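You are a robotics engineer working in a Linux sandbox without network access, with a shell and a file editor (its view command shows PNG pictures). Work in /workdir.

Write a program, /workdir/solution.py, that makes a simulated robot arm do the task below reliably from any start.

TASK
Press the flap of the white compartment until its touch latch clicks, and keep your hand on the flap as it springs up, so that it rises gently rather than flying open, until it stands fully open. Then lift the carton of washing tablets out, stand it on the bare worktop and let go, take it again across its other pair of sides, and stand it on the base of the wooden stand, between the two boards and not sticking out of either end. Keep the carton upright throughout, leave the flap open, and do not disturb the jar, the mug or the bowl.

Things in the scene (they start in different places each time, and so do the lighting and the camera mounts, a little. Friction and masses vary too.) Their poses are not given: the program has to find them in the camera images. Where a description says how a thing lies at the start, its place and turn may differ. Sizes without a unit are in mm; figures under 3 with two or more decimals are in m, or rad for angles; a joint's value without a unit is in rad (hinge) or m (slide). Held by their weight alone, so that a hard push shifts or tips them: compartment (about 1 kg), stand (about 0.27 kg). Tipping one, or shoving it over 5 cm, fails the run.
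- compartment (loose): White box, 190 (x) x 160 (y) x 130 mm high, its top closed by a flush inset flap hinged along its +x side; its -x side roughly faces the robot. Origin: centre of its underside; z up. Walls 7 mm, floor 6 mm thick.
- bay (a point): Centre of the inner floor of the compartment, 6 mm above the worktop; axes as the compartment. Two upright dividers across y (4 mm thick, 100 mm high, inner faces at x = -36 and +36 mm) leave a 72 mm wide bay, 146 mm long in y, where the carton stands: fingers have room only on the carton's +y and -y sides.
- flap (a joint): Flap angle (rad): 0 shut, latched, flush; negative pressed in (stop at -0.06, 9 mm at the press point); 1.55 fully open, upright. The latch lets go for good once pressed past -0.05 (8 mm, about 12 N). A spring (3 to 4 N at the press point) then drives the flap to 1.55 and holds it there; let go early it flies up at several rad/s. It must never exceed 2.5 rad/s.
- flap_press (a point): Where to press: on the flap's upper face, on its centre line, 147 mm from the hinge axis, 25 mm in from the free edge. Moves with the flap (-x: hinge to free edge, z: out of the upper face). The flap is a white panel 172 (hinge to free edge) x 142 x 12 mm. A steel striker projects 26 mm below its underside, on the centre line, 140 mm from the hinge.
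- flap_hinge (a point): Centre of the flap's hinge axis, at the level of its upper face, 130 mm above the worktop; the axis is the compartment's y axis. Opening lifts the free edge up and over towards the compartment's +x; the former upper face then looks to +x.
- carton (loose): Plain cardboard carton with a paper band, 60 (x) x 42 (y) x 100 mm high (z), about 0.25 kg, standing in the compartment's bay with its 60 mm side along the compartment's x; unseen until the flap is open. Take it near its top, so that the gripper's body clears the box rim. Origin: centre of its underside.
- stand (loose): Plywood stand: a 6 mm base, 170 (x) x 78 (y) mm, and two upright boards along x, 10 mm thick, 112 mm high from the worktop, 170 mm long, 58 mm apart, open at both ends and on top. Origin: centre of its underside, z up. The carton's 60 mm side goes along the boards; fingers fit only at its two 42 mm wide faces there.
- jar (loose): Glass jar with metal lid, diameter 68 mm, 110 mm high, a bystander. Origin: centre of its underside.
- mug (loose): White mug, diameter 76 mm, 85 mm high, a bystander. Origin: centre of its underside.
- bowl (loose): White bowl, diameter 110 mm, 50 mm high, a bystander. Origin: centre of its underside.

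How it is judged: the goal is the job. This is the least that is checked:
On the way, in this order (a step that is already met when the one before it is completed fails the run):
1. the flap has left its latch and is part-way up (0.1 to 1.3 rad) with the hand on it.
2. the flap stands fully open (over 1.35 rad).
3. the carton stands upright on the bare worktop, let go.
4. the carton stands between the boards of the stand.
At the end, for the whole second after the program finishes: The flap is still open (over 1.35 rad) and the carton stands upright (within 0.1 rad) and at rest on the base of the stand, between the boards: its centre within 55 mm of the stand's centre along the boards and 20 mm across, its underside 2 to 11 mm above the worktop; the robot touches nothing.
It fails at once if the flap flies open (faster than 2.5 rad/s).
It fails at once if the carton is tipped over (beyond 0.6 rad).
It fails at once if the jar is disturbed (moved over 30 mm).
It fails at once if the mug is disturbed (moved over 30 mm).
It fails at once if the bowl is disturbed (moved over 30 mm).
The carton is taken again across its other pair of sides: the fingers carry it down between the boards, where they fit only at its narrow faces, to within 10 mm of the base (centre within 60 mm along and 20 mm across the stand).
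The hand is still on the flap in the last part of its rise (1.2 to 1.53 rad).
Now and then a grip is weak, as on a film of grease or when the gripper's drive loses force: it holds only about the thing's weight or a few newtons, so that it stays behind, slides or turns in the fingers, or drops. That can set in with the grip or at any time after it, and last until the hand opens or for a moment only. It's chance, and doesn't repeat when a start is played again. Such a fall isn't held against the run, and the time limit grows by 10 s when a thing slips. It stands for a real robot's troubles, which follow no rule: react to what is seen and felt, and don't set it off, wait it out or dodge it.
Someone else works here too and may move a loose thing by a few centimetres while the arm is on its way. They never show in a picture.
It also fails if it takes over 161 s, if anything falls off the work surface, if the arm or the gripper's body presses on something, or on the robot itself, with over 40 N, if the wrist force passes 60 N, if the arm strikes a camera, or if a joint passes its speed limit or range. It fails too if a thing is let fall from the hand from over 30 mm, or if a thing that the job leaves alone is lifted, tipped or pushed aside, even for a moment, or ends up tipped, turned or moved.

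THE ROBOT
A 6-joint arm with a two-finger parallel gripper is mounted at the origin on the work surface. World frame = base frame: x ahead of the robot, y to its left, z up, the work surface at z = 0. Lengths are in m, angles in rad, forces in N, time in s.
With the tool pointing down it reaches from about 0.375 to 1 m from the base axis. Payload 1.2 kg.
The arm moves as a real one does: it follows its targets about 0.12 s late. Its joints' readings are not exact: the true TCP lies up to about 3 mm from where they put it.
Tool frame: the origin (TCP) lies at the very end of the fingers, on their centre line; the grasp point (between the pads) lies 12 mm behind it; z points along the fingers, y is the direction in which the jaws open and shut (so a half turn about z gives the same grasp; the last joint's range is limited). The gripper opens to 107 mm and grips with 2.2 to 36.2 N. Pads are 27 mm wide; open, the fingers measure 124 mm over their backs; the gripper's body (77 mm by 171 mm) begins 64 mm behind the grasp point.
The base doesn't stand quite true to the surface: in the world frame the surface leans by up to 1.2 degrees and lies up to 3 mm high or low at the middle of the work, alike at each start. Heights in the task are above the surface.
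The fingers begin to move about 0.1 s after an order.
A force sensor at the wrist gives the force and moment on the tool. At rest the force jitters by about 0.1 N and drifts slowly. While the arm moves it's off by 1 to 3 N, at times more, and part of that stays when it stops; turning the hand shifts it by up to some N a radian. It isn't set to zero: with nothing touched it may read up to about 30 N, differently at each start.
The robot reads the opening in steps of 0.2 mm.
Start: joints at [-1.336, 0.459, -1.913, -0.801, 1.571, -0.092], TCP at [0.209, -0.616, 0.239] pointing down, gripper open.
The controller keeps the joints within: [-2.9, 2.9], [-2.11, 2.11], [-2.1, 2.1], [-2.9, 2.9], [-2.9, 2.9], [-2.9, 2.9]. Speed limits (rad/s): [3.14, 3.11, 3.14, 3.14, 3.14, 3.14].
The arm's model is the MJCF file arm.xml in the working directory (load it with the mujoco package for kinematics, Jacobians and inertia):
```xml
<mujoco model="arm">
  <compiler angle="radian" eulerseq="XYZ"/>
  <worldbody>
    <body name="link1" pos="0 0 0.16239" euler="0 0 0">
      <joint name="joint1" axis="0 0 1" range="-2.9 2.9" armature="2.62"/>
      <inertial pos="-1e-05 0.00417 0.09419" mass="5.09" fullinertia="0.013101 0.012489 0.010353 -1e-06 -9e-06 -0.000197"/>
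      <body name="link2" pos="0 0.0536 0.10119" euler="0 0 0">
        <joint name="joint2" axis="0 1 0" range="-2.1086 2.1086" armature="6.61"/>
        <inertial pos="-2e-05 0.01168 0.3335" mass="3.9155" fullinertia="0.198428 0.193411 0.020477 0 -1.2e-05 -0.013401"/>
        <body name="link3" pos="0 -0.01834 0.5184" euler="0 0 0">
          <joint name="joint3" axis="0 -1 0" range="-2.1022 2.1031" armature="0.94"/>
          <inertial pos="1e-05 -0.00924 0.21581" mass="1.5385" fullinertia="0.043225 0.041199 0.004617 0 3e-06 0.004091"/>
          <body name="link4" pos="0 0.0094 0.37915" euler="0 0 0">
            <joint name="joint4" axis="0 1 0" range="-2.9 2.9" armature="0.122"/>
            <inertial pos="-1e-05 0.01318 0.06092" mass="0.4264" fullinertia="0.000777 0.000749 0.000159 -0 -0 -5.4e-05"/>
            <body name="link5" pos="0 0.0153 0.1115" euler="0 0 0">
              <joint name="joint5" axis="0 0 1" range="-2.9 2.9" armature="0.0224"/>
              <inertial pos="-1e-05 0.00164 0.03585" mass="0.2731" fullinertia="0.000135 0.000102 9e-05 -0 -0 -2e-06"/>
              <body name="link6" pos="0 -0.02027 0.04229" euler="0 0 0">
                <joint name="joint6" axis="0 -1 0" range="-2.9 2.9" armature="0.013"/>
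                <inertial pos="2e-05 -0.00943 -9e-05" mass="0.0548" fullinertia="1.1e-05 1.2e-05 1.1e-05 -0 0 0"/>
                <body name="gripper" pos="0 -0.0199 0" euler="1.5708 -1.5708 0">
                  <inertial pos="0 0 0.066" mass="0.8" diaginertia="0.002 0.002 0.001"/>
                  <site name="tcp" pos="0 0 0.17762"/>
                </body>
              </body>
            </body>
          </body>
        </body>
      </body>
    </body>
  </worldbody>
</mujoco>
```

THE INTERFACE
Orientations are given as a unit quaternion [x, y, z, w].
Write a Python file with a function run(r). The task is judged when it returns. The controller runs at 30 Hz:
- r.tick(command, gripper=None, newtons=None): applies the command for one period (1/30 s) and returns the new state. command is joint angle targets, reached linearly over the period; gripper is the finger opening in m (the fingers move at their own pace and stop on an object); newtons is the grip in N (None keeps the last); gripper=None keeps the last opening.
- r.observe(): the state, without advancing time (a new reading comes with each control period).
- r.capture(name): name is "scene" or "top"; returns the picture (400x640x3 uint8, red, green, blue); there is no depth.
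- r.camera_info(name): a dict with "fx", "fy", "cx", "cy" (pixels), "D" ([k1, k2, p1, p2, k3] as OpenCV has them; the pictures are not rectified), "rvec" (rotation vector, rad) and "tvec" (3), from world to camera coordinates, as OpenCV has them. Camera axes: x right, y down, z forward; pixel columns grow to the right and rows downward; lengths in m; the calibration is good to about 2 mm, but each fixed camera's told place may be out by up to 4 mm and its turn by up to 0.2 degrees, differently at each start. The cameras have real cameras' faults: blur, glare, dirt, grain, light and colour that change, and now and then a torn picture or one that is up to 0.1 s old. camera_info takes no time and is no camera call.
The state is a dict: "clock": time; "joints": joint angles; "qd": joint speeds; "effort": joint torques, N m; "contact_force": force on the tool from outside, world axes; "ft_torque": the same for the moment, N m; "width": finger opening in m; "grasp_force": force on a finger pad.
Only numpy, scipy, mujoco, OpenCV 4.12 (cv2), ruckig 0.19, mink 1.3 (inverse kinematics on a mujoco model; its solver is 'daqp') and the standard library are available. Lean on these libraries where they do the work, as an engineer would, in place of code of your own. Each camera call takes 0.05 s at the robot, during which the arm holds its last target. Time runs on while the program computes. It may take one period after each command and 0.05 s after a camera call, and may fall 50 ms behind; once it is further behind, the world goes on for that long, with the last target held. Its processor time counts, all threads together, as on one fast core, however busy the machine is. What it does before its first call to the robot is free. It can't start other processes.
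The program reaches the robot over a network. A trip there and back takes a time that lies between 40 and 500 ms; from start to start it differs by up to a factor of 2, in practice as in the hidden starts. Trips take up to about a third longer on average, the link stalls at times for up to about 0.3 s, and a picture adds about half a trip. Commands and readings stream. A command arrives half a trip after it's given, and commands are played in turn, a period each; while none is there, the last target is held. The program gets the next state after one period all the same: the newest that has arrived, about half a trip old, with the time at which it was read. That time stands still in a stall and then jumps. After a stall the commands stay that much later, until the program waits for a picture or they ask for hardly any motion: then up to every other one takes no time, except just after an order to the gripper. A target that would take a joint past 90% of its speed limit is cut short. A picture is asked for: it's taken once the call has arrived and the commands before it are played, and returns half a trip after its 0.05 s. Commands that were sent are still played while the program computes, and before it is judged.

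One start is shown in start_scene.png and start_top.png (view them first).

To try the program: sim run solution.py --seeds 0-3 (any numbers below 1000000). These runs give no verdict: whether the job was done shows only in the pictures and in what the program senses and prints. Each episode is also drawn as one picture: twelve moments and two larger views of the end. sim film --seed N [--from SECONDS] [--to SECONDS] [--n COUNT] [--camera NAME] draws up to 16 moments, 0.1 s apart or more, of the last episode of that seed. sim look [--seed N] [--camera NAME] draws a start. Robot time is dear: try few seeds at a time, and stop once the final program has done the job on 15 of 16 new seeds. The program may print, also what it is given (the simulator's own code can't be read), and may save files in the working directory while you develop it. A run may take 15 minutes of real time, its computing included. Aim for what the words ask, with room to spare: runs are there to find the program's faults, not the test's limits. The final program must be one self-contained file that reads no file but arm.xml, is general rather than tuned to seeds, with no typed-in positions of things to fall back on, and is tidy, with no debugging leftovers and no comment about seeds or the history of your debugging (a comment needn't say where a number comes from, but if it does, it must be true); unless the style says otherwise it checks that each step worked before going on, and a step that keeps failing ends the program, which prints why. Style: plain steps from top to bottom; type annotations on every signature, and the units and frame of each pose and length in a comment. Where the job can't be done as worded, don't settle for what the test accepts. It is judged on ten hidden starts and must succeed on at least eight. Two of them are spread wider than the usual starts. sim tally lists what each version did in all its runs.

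```bash
cd /workdir; ls -la; sim --help; nproc; cat arm.xml | head -5
```

View /workdir/start_scene.png

View /workdir/start_top.png

```text
total 568
drwxr-xr-x  3 agent agent   4096 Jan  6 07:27 .
drwxr-xr-x 23 root  root    4096 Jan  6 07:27 ..
-rw-r--r--  1 agent agent   2074 Jan  1  1970 arm.xml
drwxr-xr-x  2 agent agent   4096 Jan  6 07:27 pics
-rw-r--r--  1 agent agent 304670 Jan  1  1970 start_scene.png
-rw-r--r--  1 agent agent 254338 Jan  1  1970 start_top.png
usage: sim [-h] {run,look,film,tally} ...

positional arguments:
  {run,look,film,tally}

options:
  -h, --help            show this help message and exit
4
<mujoco model="arm">
  <compiler angle="radian" eulerseq="XYZ"/>
  <worldbody>
    <body name="link1" pos="0 0 0.16239" euler="0 0 0">
      <joint name="joint1" axis="0 0 1" range="-2.9 2.9" armature="2.62"/>
```

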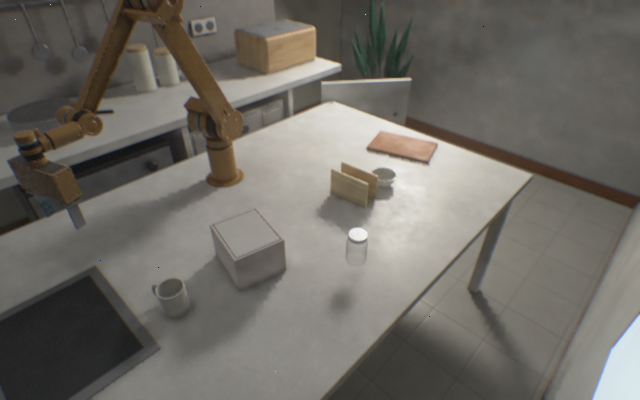

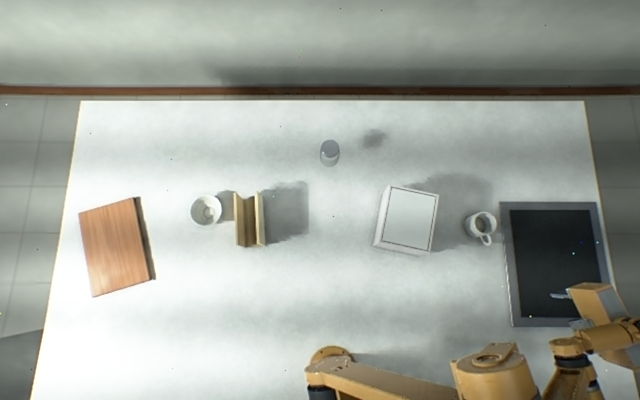

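```bash
cd /workdir; for c in run look film tally; do sim $c --help; done; ls pics; sim tally; python -V; python -c "import matplotlib; print('mpl')"
```

```text
usage: sim run [-h] [--seeds SEEDS] [--film] program

positional arguments:
  program

options:
  -h, --help     show this help message and exit
  --seeds SEEDS
  --film
usage: sim look [-h] [--seed SEED] [--camera CAMERA]

options:
  -h, --help       show this help message and exit
  --seed SEED
  --camera CAMERA
usage: sim film [-h] [--seed SEED] [--from START] [--to STOP] [--n N]
                [--camera CAMERA]

options:
  -h, --help       show this help message and exit
  --seed SEED
  --from START
  --to STOP
  --n N
  --camera CAMERA
usage: sim tally [-h] [program]

positional arguments:
  program

options:
  -h, --help  show this help message and exit
no runs yet
Python 3.13.15
Traceback (most recent call last):
  File "<string>", line 1, in <module>
    import matplotlib; print('mpl')
    ^^^^^^^^^^^^^^^^^
ModuleNotFoundError: No module named 'matplotlib'
```

```bash
cd /workdir; mkdir -p data; cat > grab.py <<'E'
import numpy as np, pickle, time, os
def run(r):
    s=r.observe(); print(s)
    d={'info':{n:r.camera_info(n) for n in('scene','top')},'im':{'scene':[],'top':[]}}
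    for i in range(3):
        for n in('scene','top'):
            d['im'][n].append(r.capture(n))
    print(r.observe()['clock'], d['info'])
    k=len(os.listdir('data'))
    pickle.dump(d,open('data/s%d_%d.pkl'%(k,os.getpid()),'wb'))
E
time sim run grab.py --seeds 0-7; ls data pics
```

```text
seed 0: ran (5.51 s)
  peaks (forces smoothed over 0.04 s; joint_speed as a share of its limit): {'wrist_N': 0.03, 'joint_speed': 0.0}
  printed:
    {'clock': 0.0, 'joints': array([-1.33642461,  0.45850961, -1.91325091, -0.80003281,  1.5707964 ,
           -0.09244562]), 'qd': array([ 0.00051405, -0.00012924, -0.00057819, -0.00042471, -0.00108881,
           -0.00015368]), 'effort': array([ 2.23822085e-01, -2.29865594e+01,  8.25695426e+00, -1.96444492e+00,
            5.17965886e-03,  3.29923092e-03]), 'contact_force': array([  4.43743777,   8.38152759, -14.02966647]), 'ft_torque': array([ 0.27908321, -0.01842548,  0.07836797]), 'grasp_force': 0.0, 'width': 0.10666400000000001}
    4.0083 {'scene': {'fx': 383.9555555555556, 'fy': 384.07222222222225, 'cx': 321.6166666666666, 'cy': 199.9611111111111, 'D': array([0., 0., 0., 0., 0.]), 'rvec': array([ 2.10404994,  0.81765659, -0.40961141]), 'tvec': array([-0.42186752, -0.12125244,  1.66279779])}, 'top': {'fx': 354.90000000000003, 'fy': 354.90000000000003, 'cx': 319.5, 'cy': 199.5, 'D': array([-0.05,  0.06,  0.  ,  0.  ,  0.  ]), 'rvec': array([ 2.11820648, -2.1311093 ,  0.19336099]), 'tvec': array([0.03612645, 0.54905587, 1.14026711])}}
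seed 1: ran (6.07 s)
  peaks (forces smoothed over 0.04 s; joint_speed as a share of its limit): {'wrist_N': 0.03, 'joint_speed': 0.0}
  printed:
    {'clock': 0.0, 'joints': array([-1.33640342,  0.45852904, -1.91328047, -0.8000539 ,  1.57080239,
           -0.09238957]), 'qd': array([-5.32834721e-05,  2.70687259e-04, -4.57188302e-04, -1.17411116e-04,
            4.89902577e-04,  5.62168241e-04]), 'effort': array([ 2.25553245e-01, -2.29970277e+01,  8.26090537e+00, -1.96325937e+00,
            1.40012665e-02,  7.54010019e-03]), 'contact_force': array([ 1.20747288, -8.09532625, -3.62057146]), 'ft_torque': array([0.02927409, 0.0031391 , 0.01877598]), 'grasp_force': 0.0, 'width': 0.10666400000000001}
    4.5167 {'scene': {'fx': 383.9555555555556, 'fy': 384.07222222222225, 'cx': 321.6166666666666, 'cy': 199.9611111111111, 'D': array([0., 0., 0., 0., 0.]), 'rvec': array([ 2.07843665,  0.79495748, -0.40664099]), 'tvec': array([-0.43162487, -0.10896789,  1.65231657])}, 'top': {'fx': 354.90000000000003, 'fy': 354.90000000000003, 'cx': 319.5, 'cy': 199.5, 'D': array([-0.05,  0.06,  0.  ,  0.  ,  0.  ]), 'rvec': array([ 2.07188577, -2.16252632,  0.19484681]), 'tvec': array([0.06884117, 0.5457854 , 1.16099193])}}
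seed 2: ran (6.41 s)
  peaks (forces smoothed over 0.04 s; joint_speed as a share of its limit): {'wrist_N': 0.03, 'joint_speed': 0.0}
  printed:
    {'clock': 0.0, 'joints': array([-1.3363749 ,  0.45852976, -1.91326684, -0.80003478,  1.57077933,
           -0.09237257]), 'qd': array([-1.55591894e-04, -2.41537431e-04,  7.65105507e-04,  2.12740719e-04,
            9.23746778e-05, -7.56932415e-04]), 'effort': array([ 2.23850763e-01, -2.30040646e+01,  8.25664229e+00, -1.96460406e+00,
            5.90403119e-03, -5.64449268e-03]), 'contact_force': array([ -0.33309202,  -2.99851799, -12.06781628]), 'ft_torque': array([ 0.06659285, -0.18089638,  0.04462759]), 'grasp_force': 0.0, 'width': 0.10666400000000001}
    4.7333 {'scene': {'fx': 383.9555555555556, 'fy': 384.07222222222225, 'cx': 321.6166666666666, 'cy': 199.9611111111111, 'D': array([0., 0., 0., 0., 0.]), 'rvec': array([ 2.11145384,  0.80702015, -0.43334485]), 'tvec': array([-0.4201329 , -0.12876808,  1.66888505])}, 'top': {'fx': 354.90000000000003, 'fy': 354.90000000000003, 'cx': 319.5, 'cy': 199.5, 'D': array([-0.05,  0.06,  0.  ,  0.  ,  0.  ]), 'rvec': array([ 2.15258414, -2.11574864,  0.22293217]), 'tvec': array([0.02401046, 0.55267454, 1.16622781])}}
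seed 3: ran (5.17 s)
  peaks (forces smoothed over 0.04 s; joint_speed as a share of its limit): {'wrist_N': 0.03, 'joint_speed': 0.0}
  printed:
    {'clock': 0.0, 'joints': array([-1.33639545,  0.45852595, -1.913288  , -0.80003719,  1.57083091,
           -0.09240074]), 'qd': array([-0.0002907 ,  0.00053598,  0.00033318,  0.00037605, -0.00056681,
           -0.00056427]), 'effort': array([ 2.17169189e-01, -2.30158873e+01,  8.25484381e+00, -1.95564783e+00,
            9.67116224e-03, -1.03882758e-03]), 'contact_force': array([3.98804195, 0.06125553, 0.52339928]), 'ft_torque': array([-0.01173565, -0.05020129,  0.03902285]), 'grasp_force': 0.0, 'width': 0.10666400000000001}
    3.65 {'scene': {'fx': 383.9555555555556, 'fy': 384.07222222222225, 'cx': 321.6166666666666, 'cy': 199.9611111111111, 'D': array([0., 0., 0., 0., 0.]), 'rvec': array([ 2.10284008,  0.81664217, -0.41892084]), 'tvec': array([-0.41813177, -0.13678031,  1.67528855])}, 'top': {'fx': 354.90000000000003, 'fy': 354.90000000000003, 'cx': 319.5, 'cy': 199.5, 'D': array([-0.05,  0.06,  0.  ,  0.  ,  0.  ]), 'rvec': array([ 2.15700274, -2.11012718,  0.15258126]), 'tvec': array([0.04921684, 0.5318666 , 1.17927072])}}
seed 4: ran (6.6 s)
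  peaks (forces smoothed over 0.04 s; joint_speed as a share of its limit): {'wrist_N': 0.03, 'joint_speed': 0.0}
  printed:
    {'clock': 0.0, 'joints': array([-1.33639843,  0.45852993, -1.91327282, -0.8000202 ,  1.57080681,
           -0.09240218]), 'qd': array([ 1.41318120e-05,  3.20338102e-04,  1.00366378e-05, -4.49472689e-04,
           -7.83400003e-04,  4.14754015e-05]), 'effort': array([ 2.22458543e-01, -2.30102586e+01,  8.25480805e+00, -1.96143828e+00,
           -1.23533965e-03, -4.26252995e-03]), 'contact_force': array([-10.0129921 ,  -0.90777682,  -2.9883649 ]), 'ft_torque': array([-0.04612456,  0.27329337,  0.08836581]), 'grasp_force': 0.0, 'width': 0.10666400000000001}
    5.0083 {'scene': {'fx': 383.9555555555556, 'fy': 384.07222222222225, 'cx': 321.6166666666666, 'cy': 199.9611111111111, 'D': array([0., 0., 0., 0., 0.]), 'rvec': array([ 2.08464782,  0.81639019, -0.43401676]), 'tvec': array([-0.41878208, -0.09566671,  1.6639235 ])}, 'top': {'fx': 354.90000000000003, 'fy': 354.90000000000003, 'cx': 319.5, 'cy': 199.5, 'D': array([-0.05,  0.06,  0.  ,  0.  ,  0.  ]), 'rvec': array([ 2.21190282, -2.01410583,  0.19365917]), 'tvec': array([2.59427621e-04, 5.53435759e-01, 1.16372547e+00])}}
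seed 5: ran (6.56 s)
  peaks (forces smoothed over 0.04 s; joint_speed as a share of its limit): {'wrist_N': 0.03, 'joint_speed': 0.0}
  printed:
    {'clock': 0.0, 'joints': array([-1.33639386,  0.45850746, -1.91327833, -0.80006951,  1.57081083,
           -0.09242881]), 'qd': array([ 0.00032673,  0.00099191, -0.00015658, -0.00081551, -0.00015189,
           -0.00016658]), 'effort': array([ 2.23248185e-01, -2.30248899e+01,  8.24681208e+00, -1.95775881e+00,
           -3.37795802e-03,  3.82261484e-03]), 'contact_force': array([ 1.8567216 , -9.83606802, -1.94539767]), 'ft_torque': array([-0.6808341 , -0.07221389, -0.29585941]), 'grasp_force': 0.0, 'width': 0.10666400000000001}
    4.9583 {'scene': {'fx': 383.9555555555556, 'fy': 384.07222222222225, 'cx': 321.6166666666666, 'cy': 199.9611111111111, 'D': array([0., 0., 0., 0., 0.]), 'rvec': array([ 2.08754222,  0.81845413, -0.39693525]), 'tvec': array([-0.43210148, -0.12385357,  1.66258707])}, 'top': {'fx': 354.90000000000003, 'fy': 354.90000000000003, 'cx': 319.5, 'cy': 199.5, 'D': array([-0.05,  0.06,  0.  ,  0.  ,  0.  ]), 'rvec': array([ 2.11968528, -2.14820754,  0.20594195]), 'tvec': array([0.04305649, 0.54034673, 1.15842115])}}
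seed 6: ran (6.45 s)
  peaks (forces smoothed over 0.04 s; joint_speed as a share of its limit): {'wrist_N': 0.03, 'joint_speed': 0.0}
  printed:
    {'clock': 0.0, 'joints': array([-1.33642652,  0.45850398, -1.9132791 , -0.80004628,  1.57077229,
           -0.09237623]), 'qd': array([-0.00033972,  0.0008334 ,  0.00030383, -0.00051425, -0.00066757,
            0.00010268]), 'effort': array([ 2.19976151e-01, -2.30111012e+01,  8.25611410e+00, -1.95395712e+00,
            1.35441356e-02,  3.67570762e-03]), 'contact_force': array([-4.31435436, 11.20044636,  1.23464116]), 'ft_torque': array([ 0.34535938,  0.16030157, -0.32167842]), 'grasp_force': 0.0, 'width': 0.10666400000000001}
    4.875 {'scene': {'fx': 383.9555555555556, 'fy': 384.07222222222225, 'cx': 321.6166666666666, 'cy': 199.9611111111111, 'D': array([0., 0., 0., 0., 0.]), 'rvec': array([ 2.09649703,  0.80590267, -0.40756537]), 'tvec': array([-0.42973511, -0.11164503,  1.66164744])}, 'top': {'fx': 354.90000000000003, 'fy': 354.90000000000003, 'cx': 319.5, 'cy': 199.5, 'D': array([-0.05,  0.06,  0.  ,  0.  ,  0.  ]), 'rvec': array([ 2.14580488, -2.12090824,  0.17483471]), 'tvec': array([0.02520809, 0.55444738, 1.16013779])}}
seed 7: ran (6.85 s)
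  peaks (forces smoothed over 0.04 s; joint_speed as a share of its limit): {'wrist_N': 0.03, 'joint_speed': 0.0}
  printed:
    {'clock': 0.0, 'joints': array([-1.33641875,  0.45853065, -1.91328361, -0.80007765,  1.57080698,
           -0.09242195]), 'qd': array([-2.23355392e-04,  1.57055673e-04,  2.86740165e-04, -9.38135557e-06,
            2.75540030e-04, -6.27908933e-04]), 'effort': array([ 2.22251253e-01, -2.30021006e+01,  8.24964356e+00, -1.94634385e+00,
           -2.12924693e-04, -1.09959903e-02]), 'contact_force': array([ 2.3631506 , -7.85747902,  0.85255747]), 'ft_torque': array([-0.17671799, -0.06746114, -0.08284258]), 'grasp_force': 0.0, 'width': 0.10666400000000001}
    5.3 {'scene': {'fx': 383.9555555555556, 'fy': 384.07222222222225, 'cx': 321.6166666666666, 'cy': 199.9611111111111, 'D': array([0., 0., 0., 0., 0.]), 'rvec': array([ 2.10686547,  0.76467924, -0.42596544]), 'tvec': array([-0.42682928, -0.11100851,  1.64588175])}, 'top': {'fx': 354.90000000000003, 'fy': 354.90000000000003, 'cx': 319.5, 'cy': 199.5, 'D': array([-0.05,  0.06,  0.  ,  0.  ,  0.  ]), 'rvec': array([ 2.23071699, -1.99154192,  0.19603633]), 'tvec': array([-0.00405563,  0.54842525,  1.14301943])}}
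8 run
data:
s0_938.pkl
s1_934.pkl
s2_932.pkl
s3_933.pkl
s4_2136.pkl
s5_2139.pkl
s6_2106.pkl
s7_2142.pkl

pics:

real	0m31.787s
user	0m0.058s
sys	0m0.021s
```

```bash
cd /workdir; cat > mont.py <<'E'
import pickle,glob,cv2,numpy as np
fs=sorted(glob.glob('data/s*.pkl'))
for n in('top','scene'):
    ims=[pickle.load(open(f,'rb'))['im'][n][0][...,::-1] for f in fs]
    cv2.imwrite(f'm_{n}.png',np.vstack([np.hstack(ims[i:i+2]) for i in range(0,8,2)]))
d=pickle.load(open(fs[0],'rb'))
for n,i in d['info'].items():
    R=cv2.Rodrigues(i['rvec'])[0];print(n,-R.T@i['tvec'],R[2])
E
python mont.py; ls -R /workdir | head -30
```

View /workdir/m_top.png

View /workdir/m_scene.png

```text
scene [ 1.27517987 -0.74754723  0.90289766] [-0.54486917  0.57882903 -0.60669147]
top [0.34060027 0.04214387 1.24827847] [ 0.1556201   0.01534862 -0.98769773]
/workdir:
arm.xml
data
grab.py
m_scene.png
m_top.png
mont.py
pics
start_scene.png
start_top.png

/workdir/data:
s0_938.pkl
s1_934.pkl
s2_932.pkl
s3_933.pkl
s4_2136.pkl
s5_2139.pkl
s6_2106.pkl
s7_2142.pkl

/workdir/pics:
```

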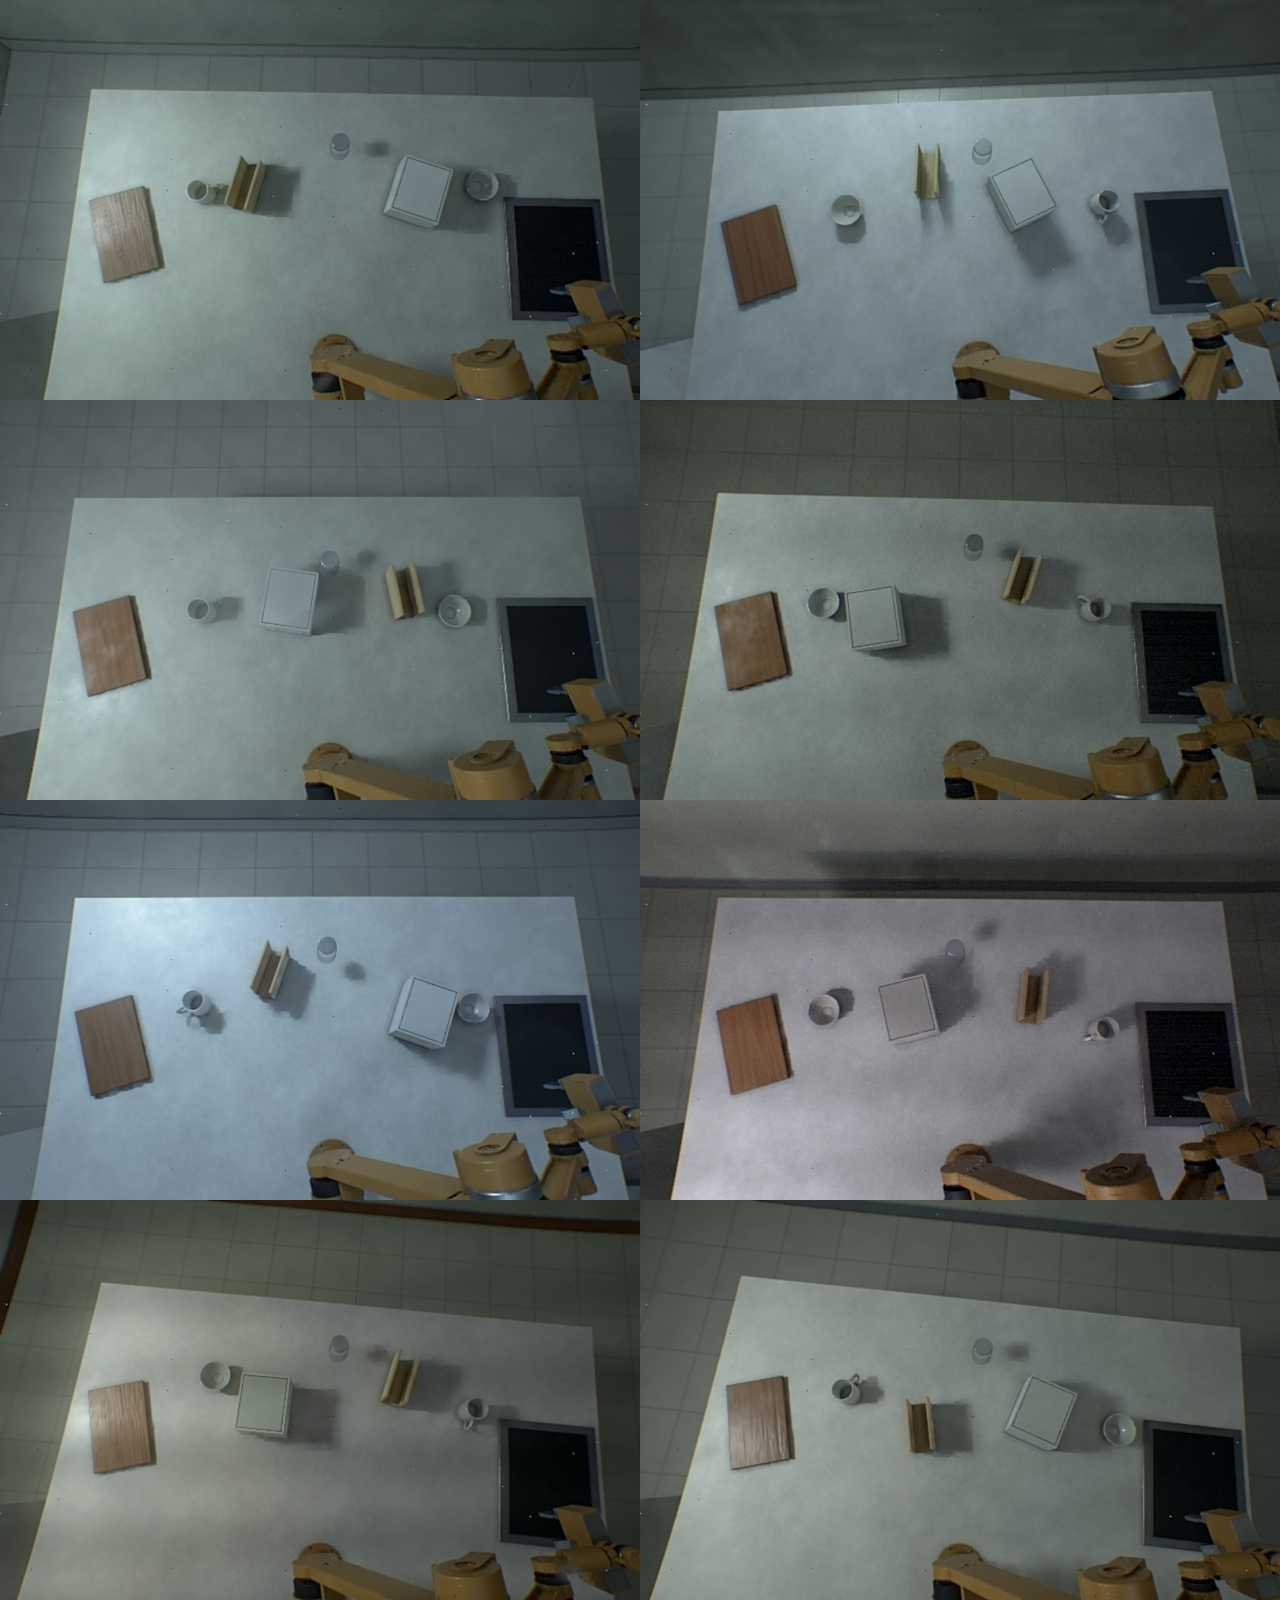

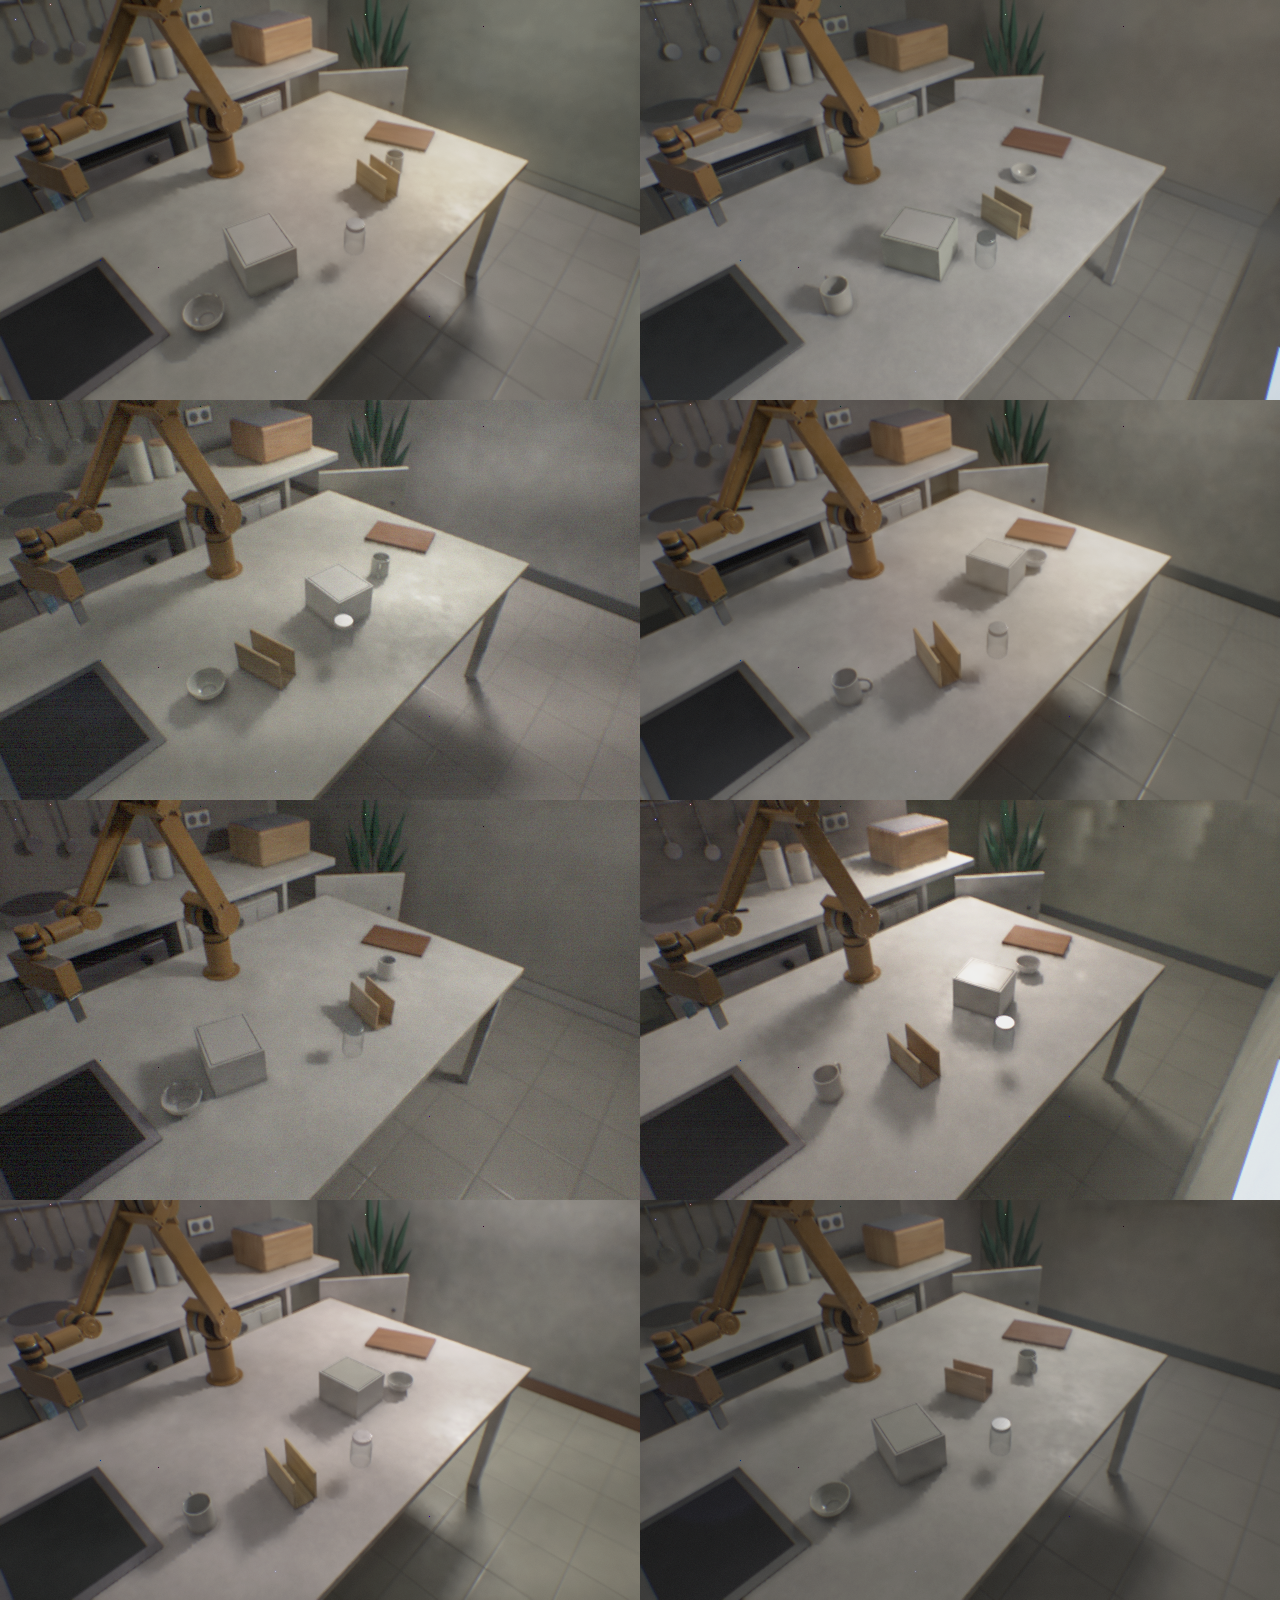

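```bash
cd /workdir; cat > z.py <<'E'
import pickle,glob,cv2,numpy as np
fs=sorted(glob.glob('data/s*.pkl'))
o=[]
for k in (0,2,5):
    d=pickle.load(open(fs[k],'rb'))
    im=np.mean(d['im']['top'],0)[115:255,170:510,::-1]
    o.append(cv2.resize(np.clip(im*1.3,0,255).astype('u1'),None,fx=4,fy=4,interpolation=cv2.INTER_CUBIC))
cv2.imwrite('z.png',np.vstack(o))
d=pickle.load(open(fs[0],'rb'))
a=cv2.resize(d['im']['scene'][0][110:240,0:130,::-1],None,fx=5,fy=5,interpolation=cv2.INTER_CUBIC)
b=cv2.resize(d['im']['top'][0][265:395,510:640,::-1],None,fx=5,fy=5,interpolation=cv2.INTER_CUBIC)
cv2.imwrite('z2.png',np.hstack([a,b]))
E
python z.py; sim look --seed 0 --camera foo
```

View /workdir/z.png

View /workdir/z2.png

```text
refused: cameras: scene, top
```

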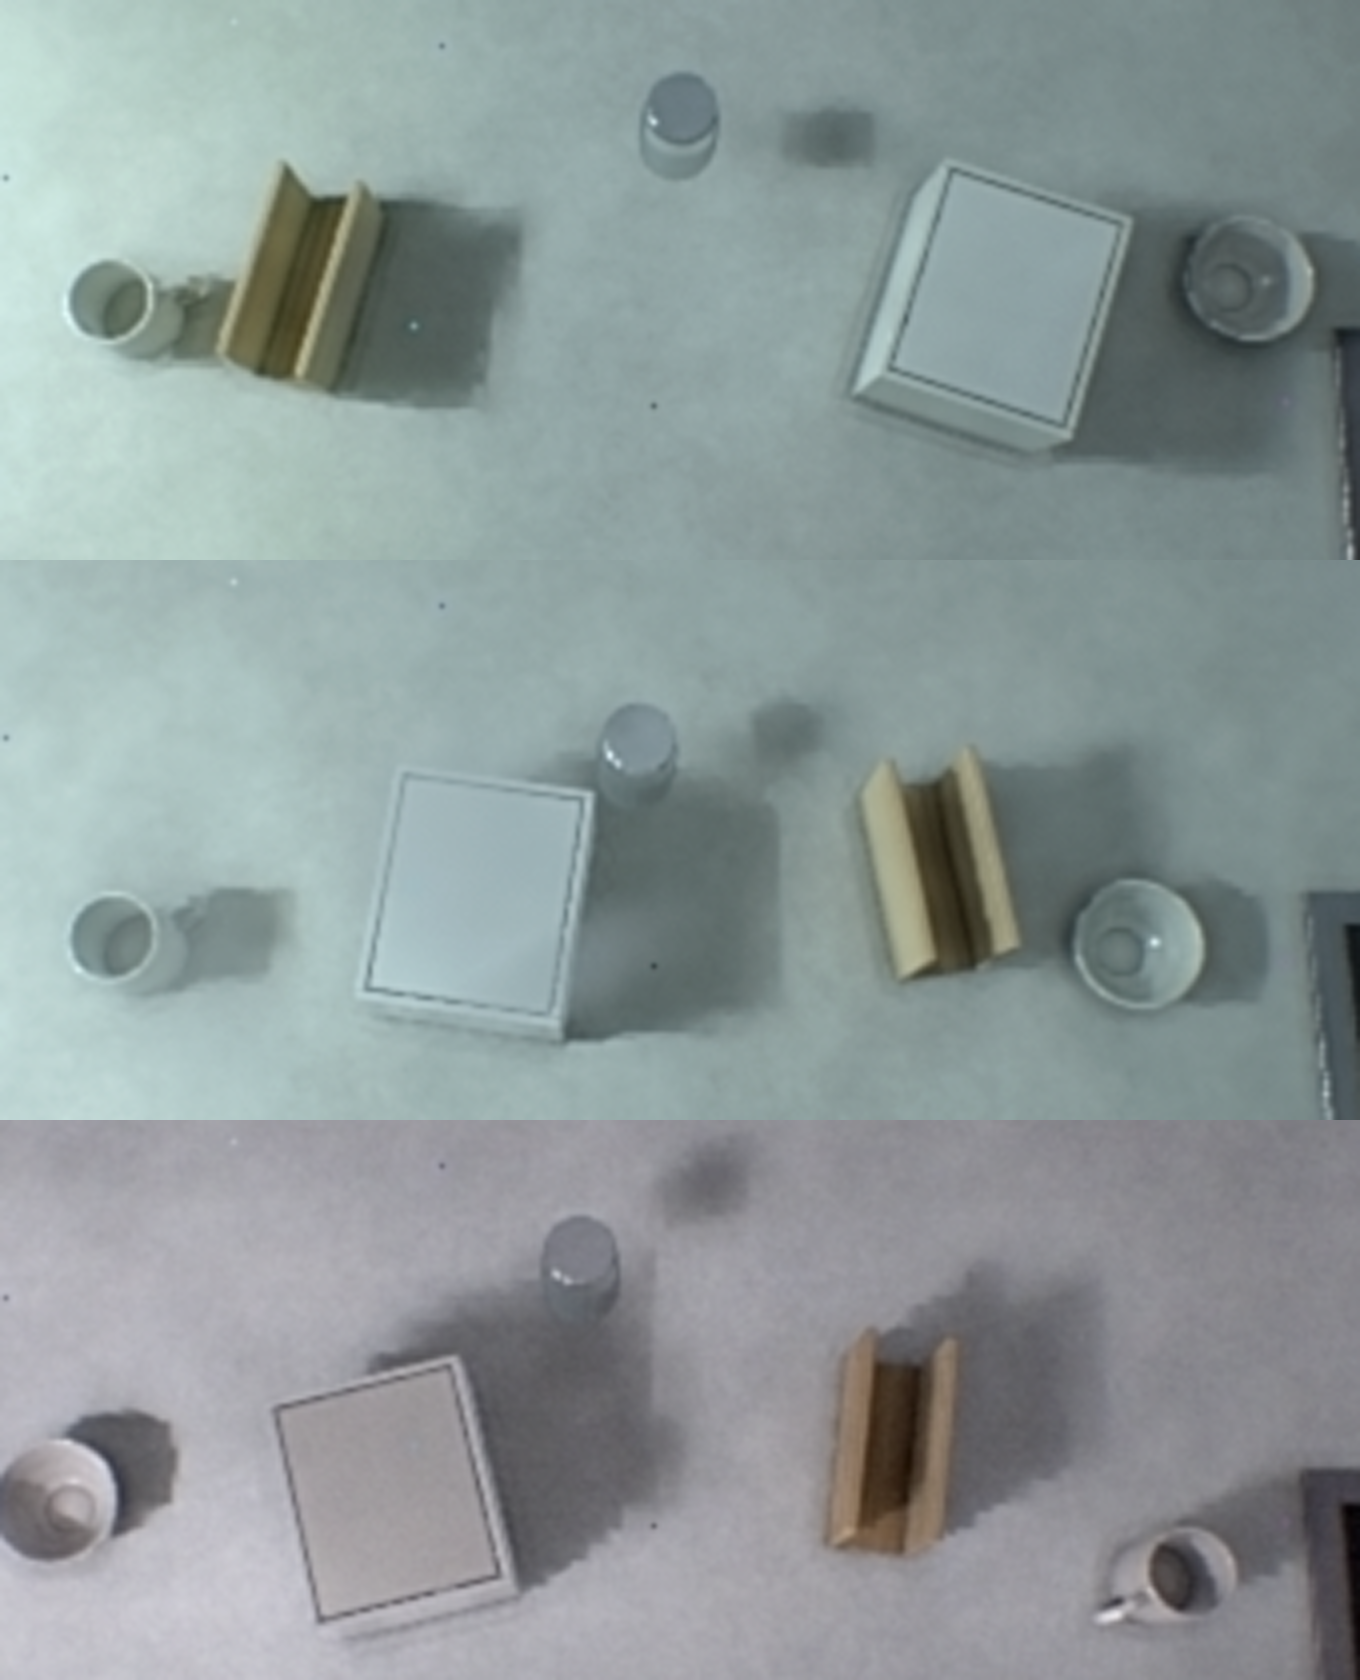

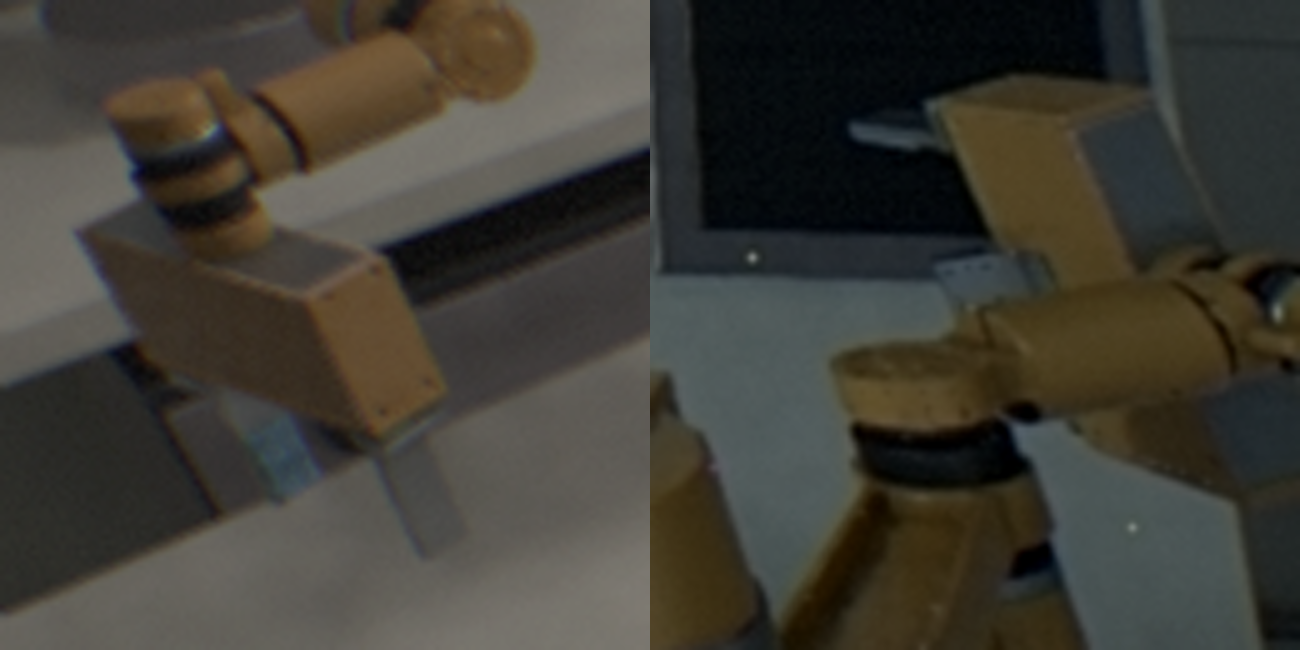

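```bash
cd /workdir; cat > kin.py <<'E'
import mujoco,numpy as np,pickle,glob,cv2
m=mujoco.MjModel.from_xml_path('arm.xml');d=mujoco.MjData(m)
for q in ([-1.336,.459,-1.913,-.801,1.571,-.092],[0,.459,-1.913,-.801,1.571,0]):
    d.qpos[:]=q;mujoco.mj_kinematics(m,d);print(d.site_xpos,d.site_xmat.reshape(3,3).round(2));print(d.xpos.round(3))
o=[]
for f in sorted(glob.glob('data/s*.pkl'))[:4]:
    D=pickle.load(open(f,'rb'));i=D['info']['top'];print(i['tvec'])
    K=np.array([[i['fx'],0,i['cx']],[0,i['fy'],i['cy']],[0,0,1]])
    X,Y=np.meshgrid(np.arange(1.1,0,-.0025),np.arange(.8,-.8,-.0025),indexing='ij')
    uv=cv2.projectPoints(np.stack([X,Y,0*X],-1).reshape(-1,3),i['rvec'],i['tvec'],K,i['D'])[0].reshape(*X.shape,2).astype('f4')
    im=cv2.remap(D['im']['top'][0],uv,None,1)[...,::-1].copy()
    im[::40,::4]=255;im[::4,::40]=255
    o.append(im)
cv2.imwrite('z.png',np.vstack([np.hstack(o[:2]),np.hstack(o[2:])]))
E
python kin.py
```

View /workdir/z.png

```text
[[ 0.20893855 -0.61553309  0.23819889]] [[ 0.32 -0.95  0.  ]
 [-0.95 -0.32  0.  ]
 [-0.   -0.   -1.  ]]
[[ 0.     0.     0.   ]
 [ 0.     0.     0.162]
 [ 0.052  0.012  0.264]
 [ 0.088 -0.215  0.728]
 [ 0.158 -0.47   0.456]
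 [ 0.199 -0.574  0.456]
 [ 0.209 -0.616  0.436]
 [ 0.209 -0.616  0.416]]
[[0.64725248 0.06000501 0.23819889]] [[ 1. -0. -0.]
 [-0. -1.  0.]
 [-0. -0. -1.]]
[[0.    0.    0.   ]
 [0.    0.    0.162]
 [0.    0.054 0.264]
 [0.23  0.035 0.728]
 [0.494 0.045 0.456]
 [0.605 0.06  0.456]
 [0.647 0.06  0.436]
 [0.647 0.06  0.416]]
[0.04921684 0.5318666  1.17927072]
[0.06884117 0.5457854  1.16099193]
[0.03612645 0.54905587 1.14026711]
[0.02401046 0.55267454 1.16622781]
```

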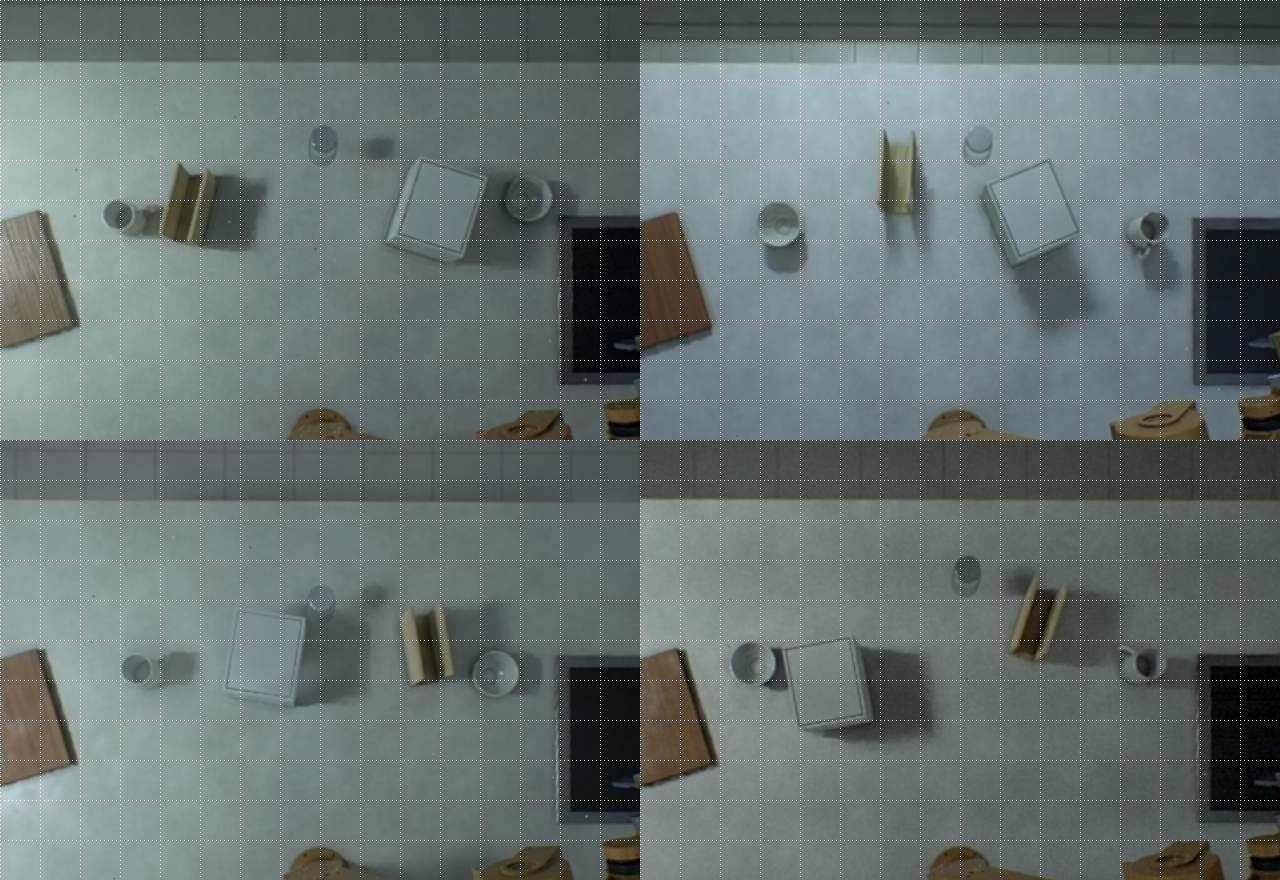

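```bash
cd /workdir; cat > probe.py <<'E'
import numpy as np, mujoco, mink, pickle, os
from scipy.spatial.transform import Rotation as Ro
m=mujoco.MjModel.from_xml_path('arm.xml'); cfg=mink.Configuration(m)
task=mink.FrameTask('tcp','site',1.0,1.0)
def ik(p,q):
    R=Ro.from_euler('Z',p[3]).as_matrix()@np.diag([1.,-1,-1])
    task.set_target(mink.SE3.from_rotation_and_translation(mink.SO3.from_matrix(R),np.array(p[:3])))
    cfg.update(q)
    for i in range(20):
        cfg.integrate_inplace(mink.solve_ik(cfg,[task],1.,'daqp',1e-8),1.)
        if np.abs(task.compute_error(cfg)).max()<1e-5:break
    return cfg.q.copy()
d=mujoco.MjData(m)
def fk(q):
    d.qpos[:]=q;mujoco.mj_kinematics(m,d);return d.site_xpos[0].copy()
def run(r):
    s=r.observe();q=s['joints'].copy();p=np.r_[fk(q),-1.244];log=[]
    def step(pp,g=None):
        nonlocal q,s,p
        p=pp;q=ik(p,q);s=r.tick(q,g,30 if g is not None else None);log.append((s['clock'],*p[:3],*fk(s['joints']),*s['contact_force'],s['width'],s['grasp_force']))
    def mv(t,T):
        a=p.copy();n=int(T*30)
        for i in range(1,n+1):
            u=i/n;step(a+(np.array(t)-a)*(10*u**3-15*u**4+6*u**5))
    step(p,0.)
    for x,y in[(.35,-.4),(.84,-.3),(.84,.3),(.35,.4),(.43,0)]:
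        yaw=np.arctan2(y,x)
        mv([x,y,.2,yaw],2.2);mv([x,y,.016,yaw],1.3)
        for i in range(25):step(p)
        f0=s['contact_force'][2];k=len(log)
        while s['contact_force'][2]-f0<2.5 and p[2]>-.02: step(p-[0,0,.003/30,0])
        z=fk(s['joints'])[2]
        mv([x,y,.2,yaw],1.5)
        print(x,y,'z',round(z*1000,2),'peak',max(l[9] for l in log[k:])-f0)
    np.save('data/probe%d.npy'%os.getpid(),log)
E
time sim run probe.py --seeds 0-1; ls data pics
```

```text
seed 0: stopped at 51.00 s: the arm or the gripper's body pressed on something with over 40 N (gripper body/arm wrist3 on compartment_c4) (51.0 s)
  peaks (forces smoothed over 0.04 s; joint_speed as a share of its limit): {'wrist_N': 43.92, 'joint_speed': 0.41}
  printed:
    0.35 -0.4 z -2.89 peak 29.863292854096017
    0.84 -0.3 z -7.59 peak 12.085097415745357
    0.84 0.3 z -5.07 peak 11.256669011093054
    0.35 0.4 z 1.04 peak 29.844830302539254
seed 1: stopped at 51.38 s: the arm or the gripper's body pressed on something with over 40 N (gripper body/arm wrist3 on compartment_c4) (51.38 s)
  peaks (forces smoothed over 0.04 s; joint_speed as a share of its limit): {'wrist_N': 50.11, 'joint_speed': 0.43}
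  printed:
    0.35 -0.4 z -2.9 peak 34.76140343569963
    0.84 -0.3 z -7.54 peak 12.29537365111237
    0.84 0.3 z -5.09 peak 14.090678302471497
    0.35 0.4 z 1.05 peak 33.6773695817531
seed 0 drawn, picture: /workdir/pics/film_10_0.png
seed 1 drawn, picture: /workdir/pics/film_10_1.png
2 run
data:
s0_938.pkl
s1_934.pkl
s2_932.pkl
s3_933.pkl
s4_2136.pkl
s5_2139.pkl
s6_2106.pkl
s7_2142.pkl

pics:
film_10_0.png
film_10_1.png

real	1m28.379s
user	0m0.062s
sys	0m0.032s
```

View /workdir/pics/film_10_0.png

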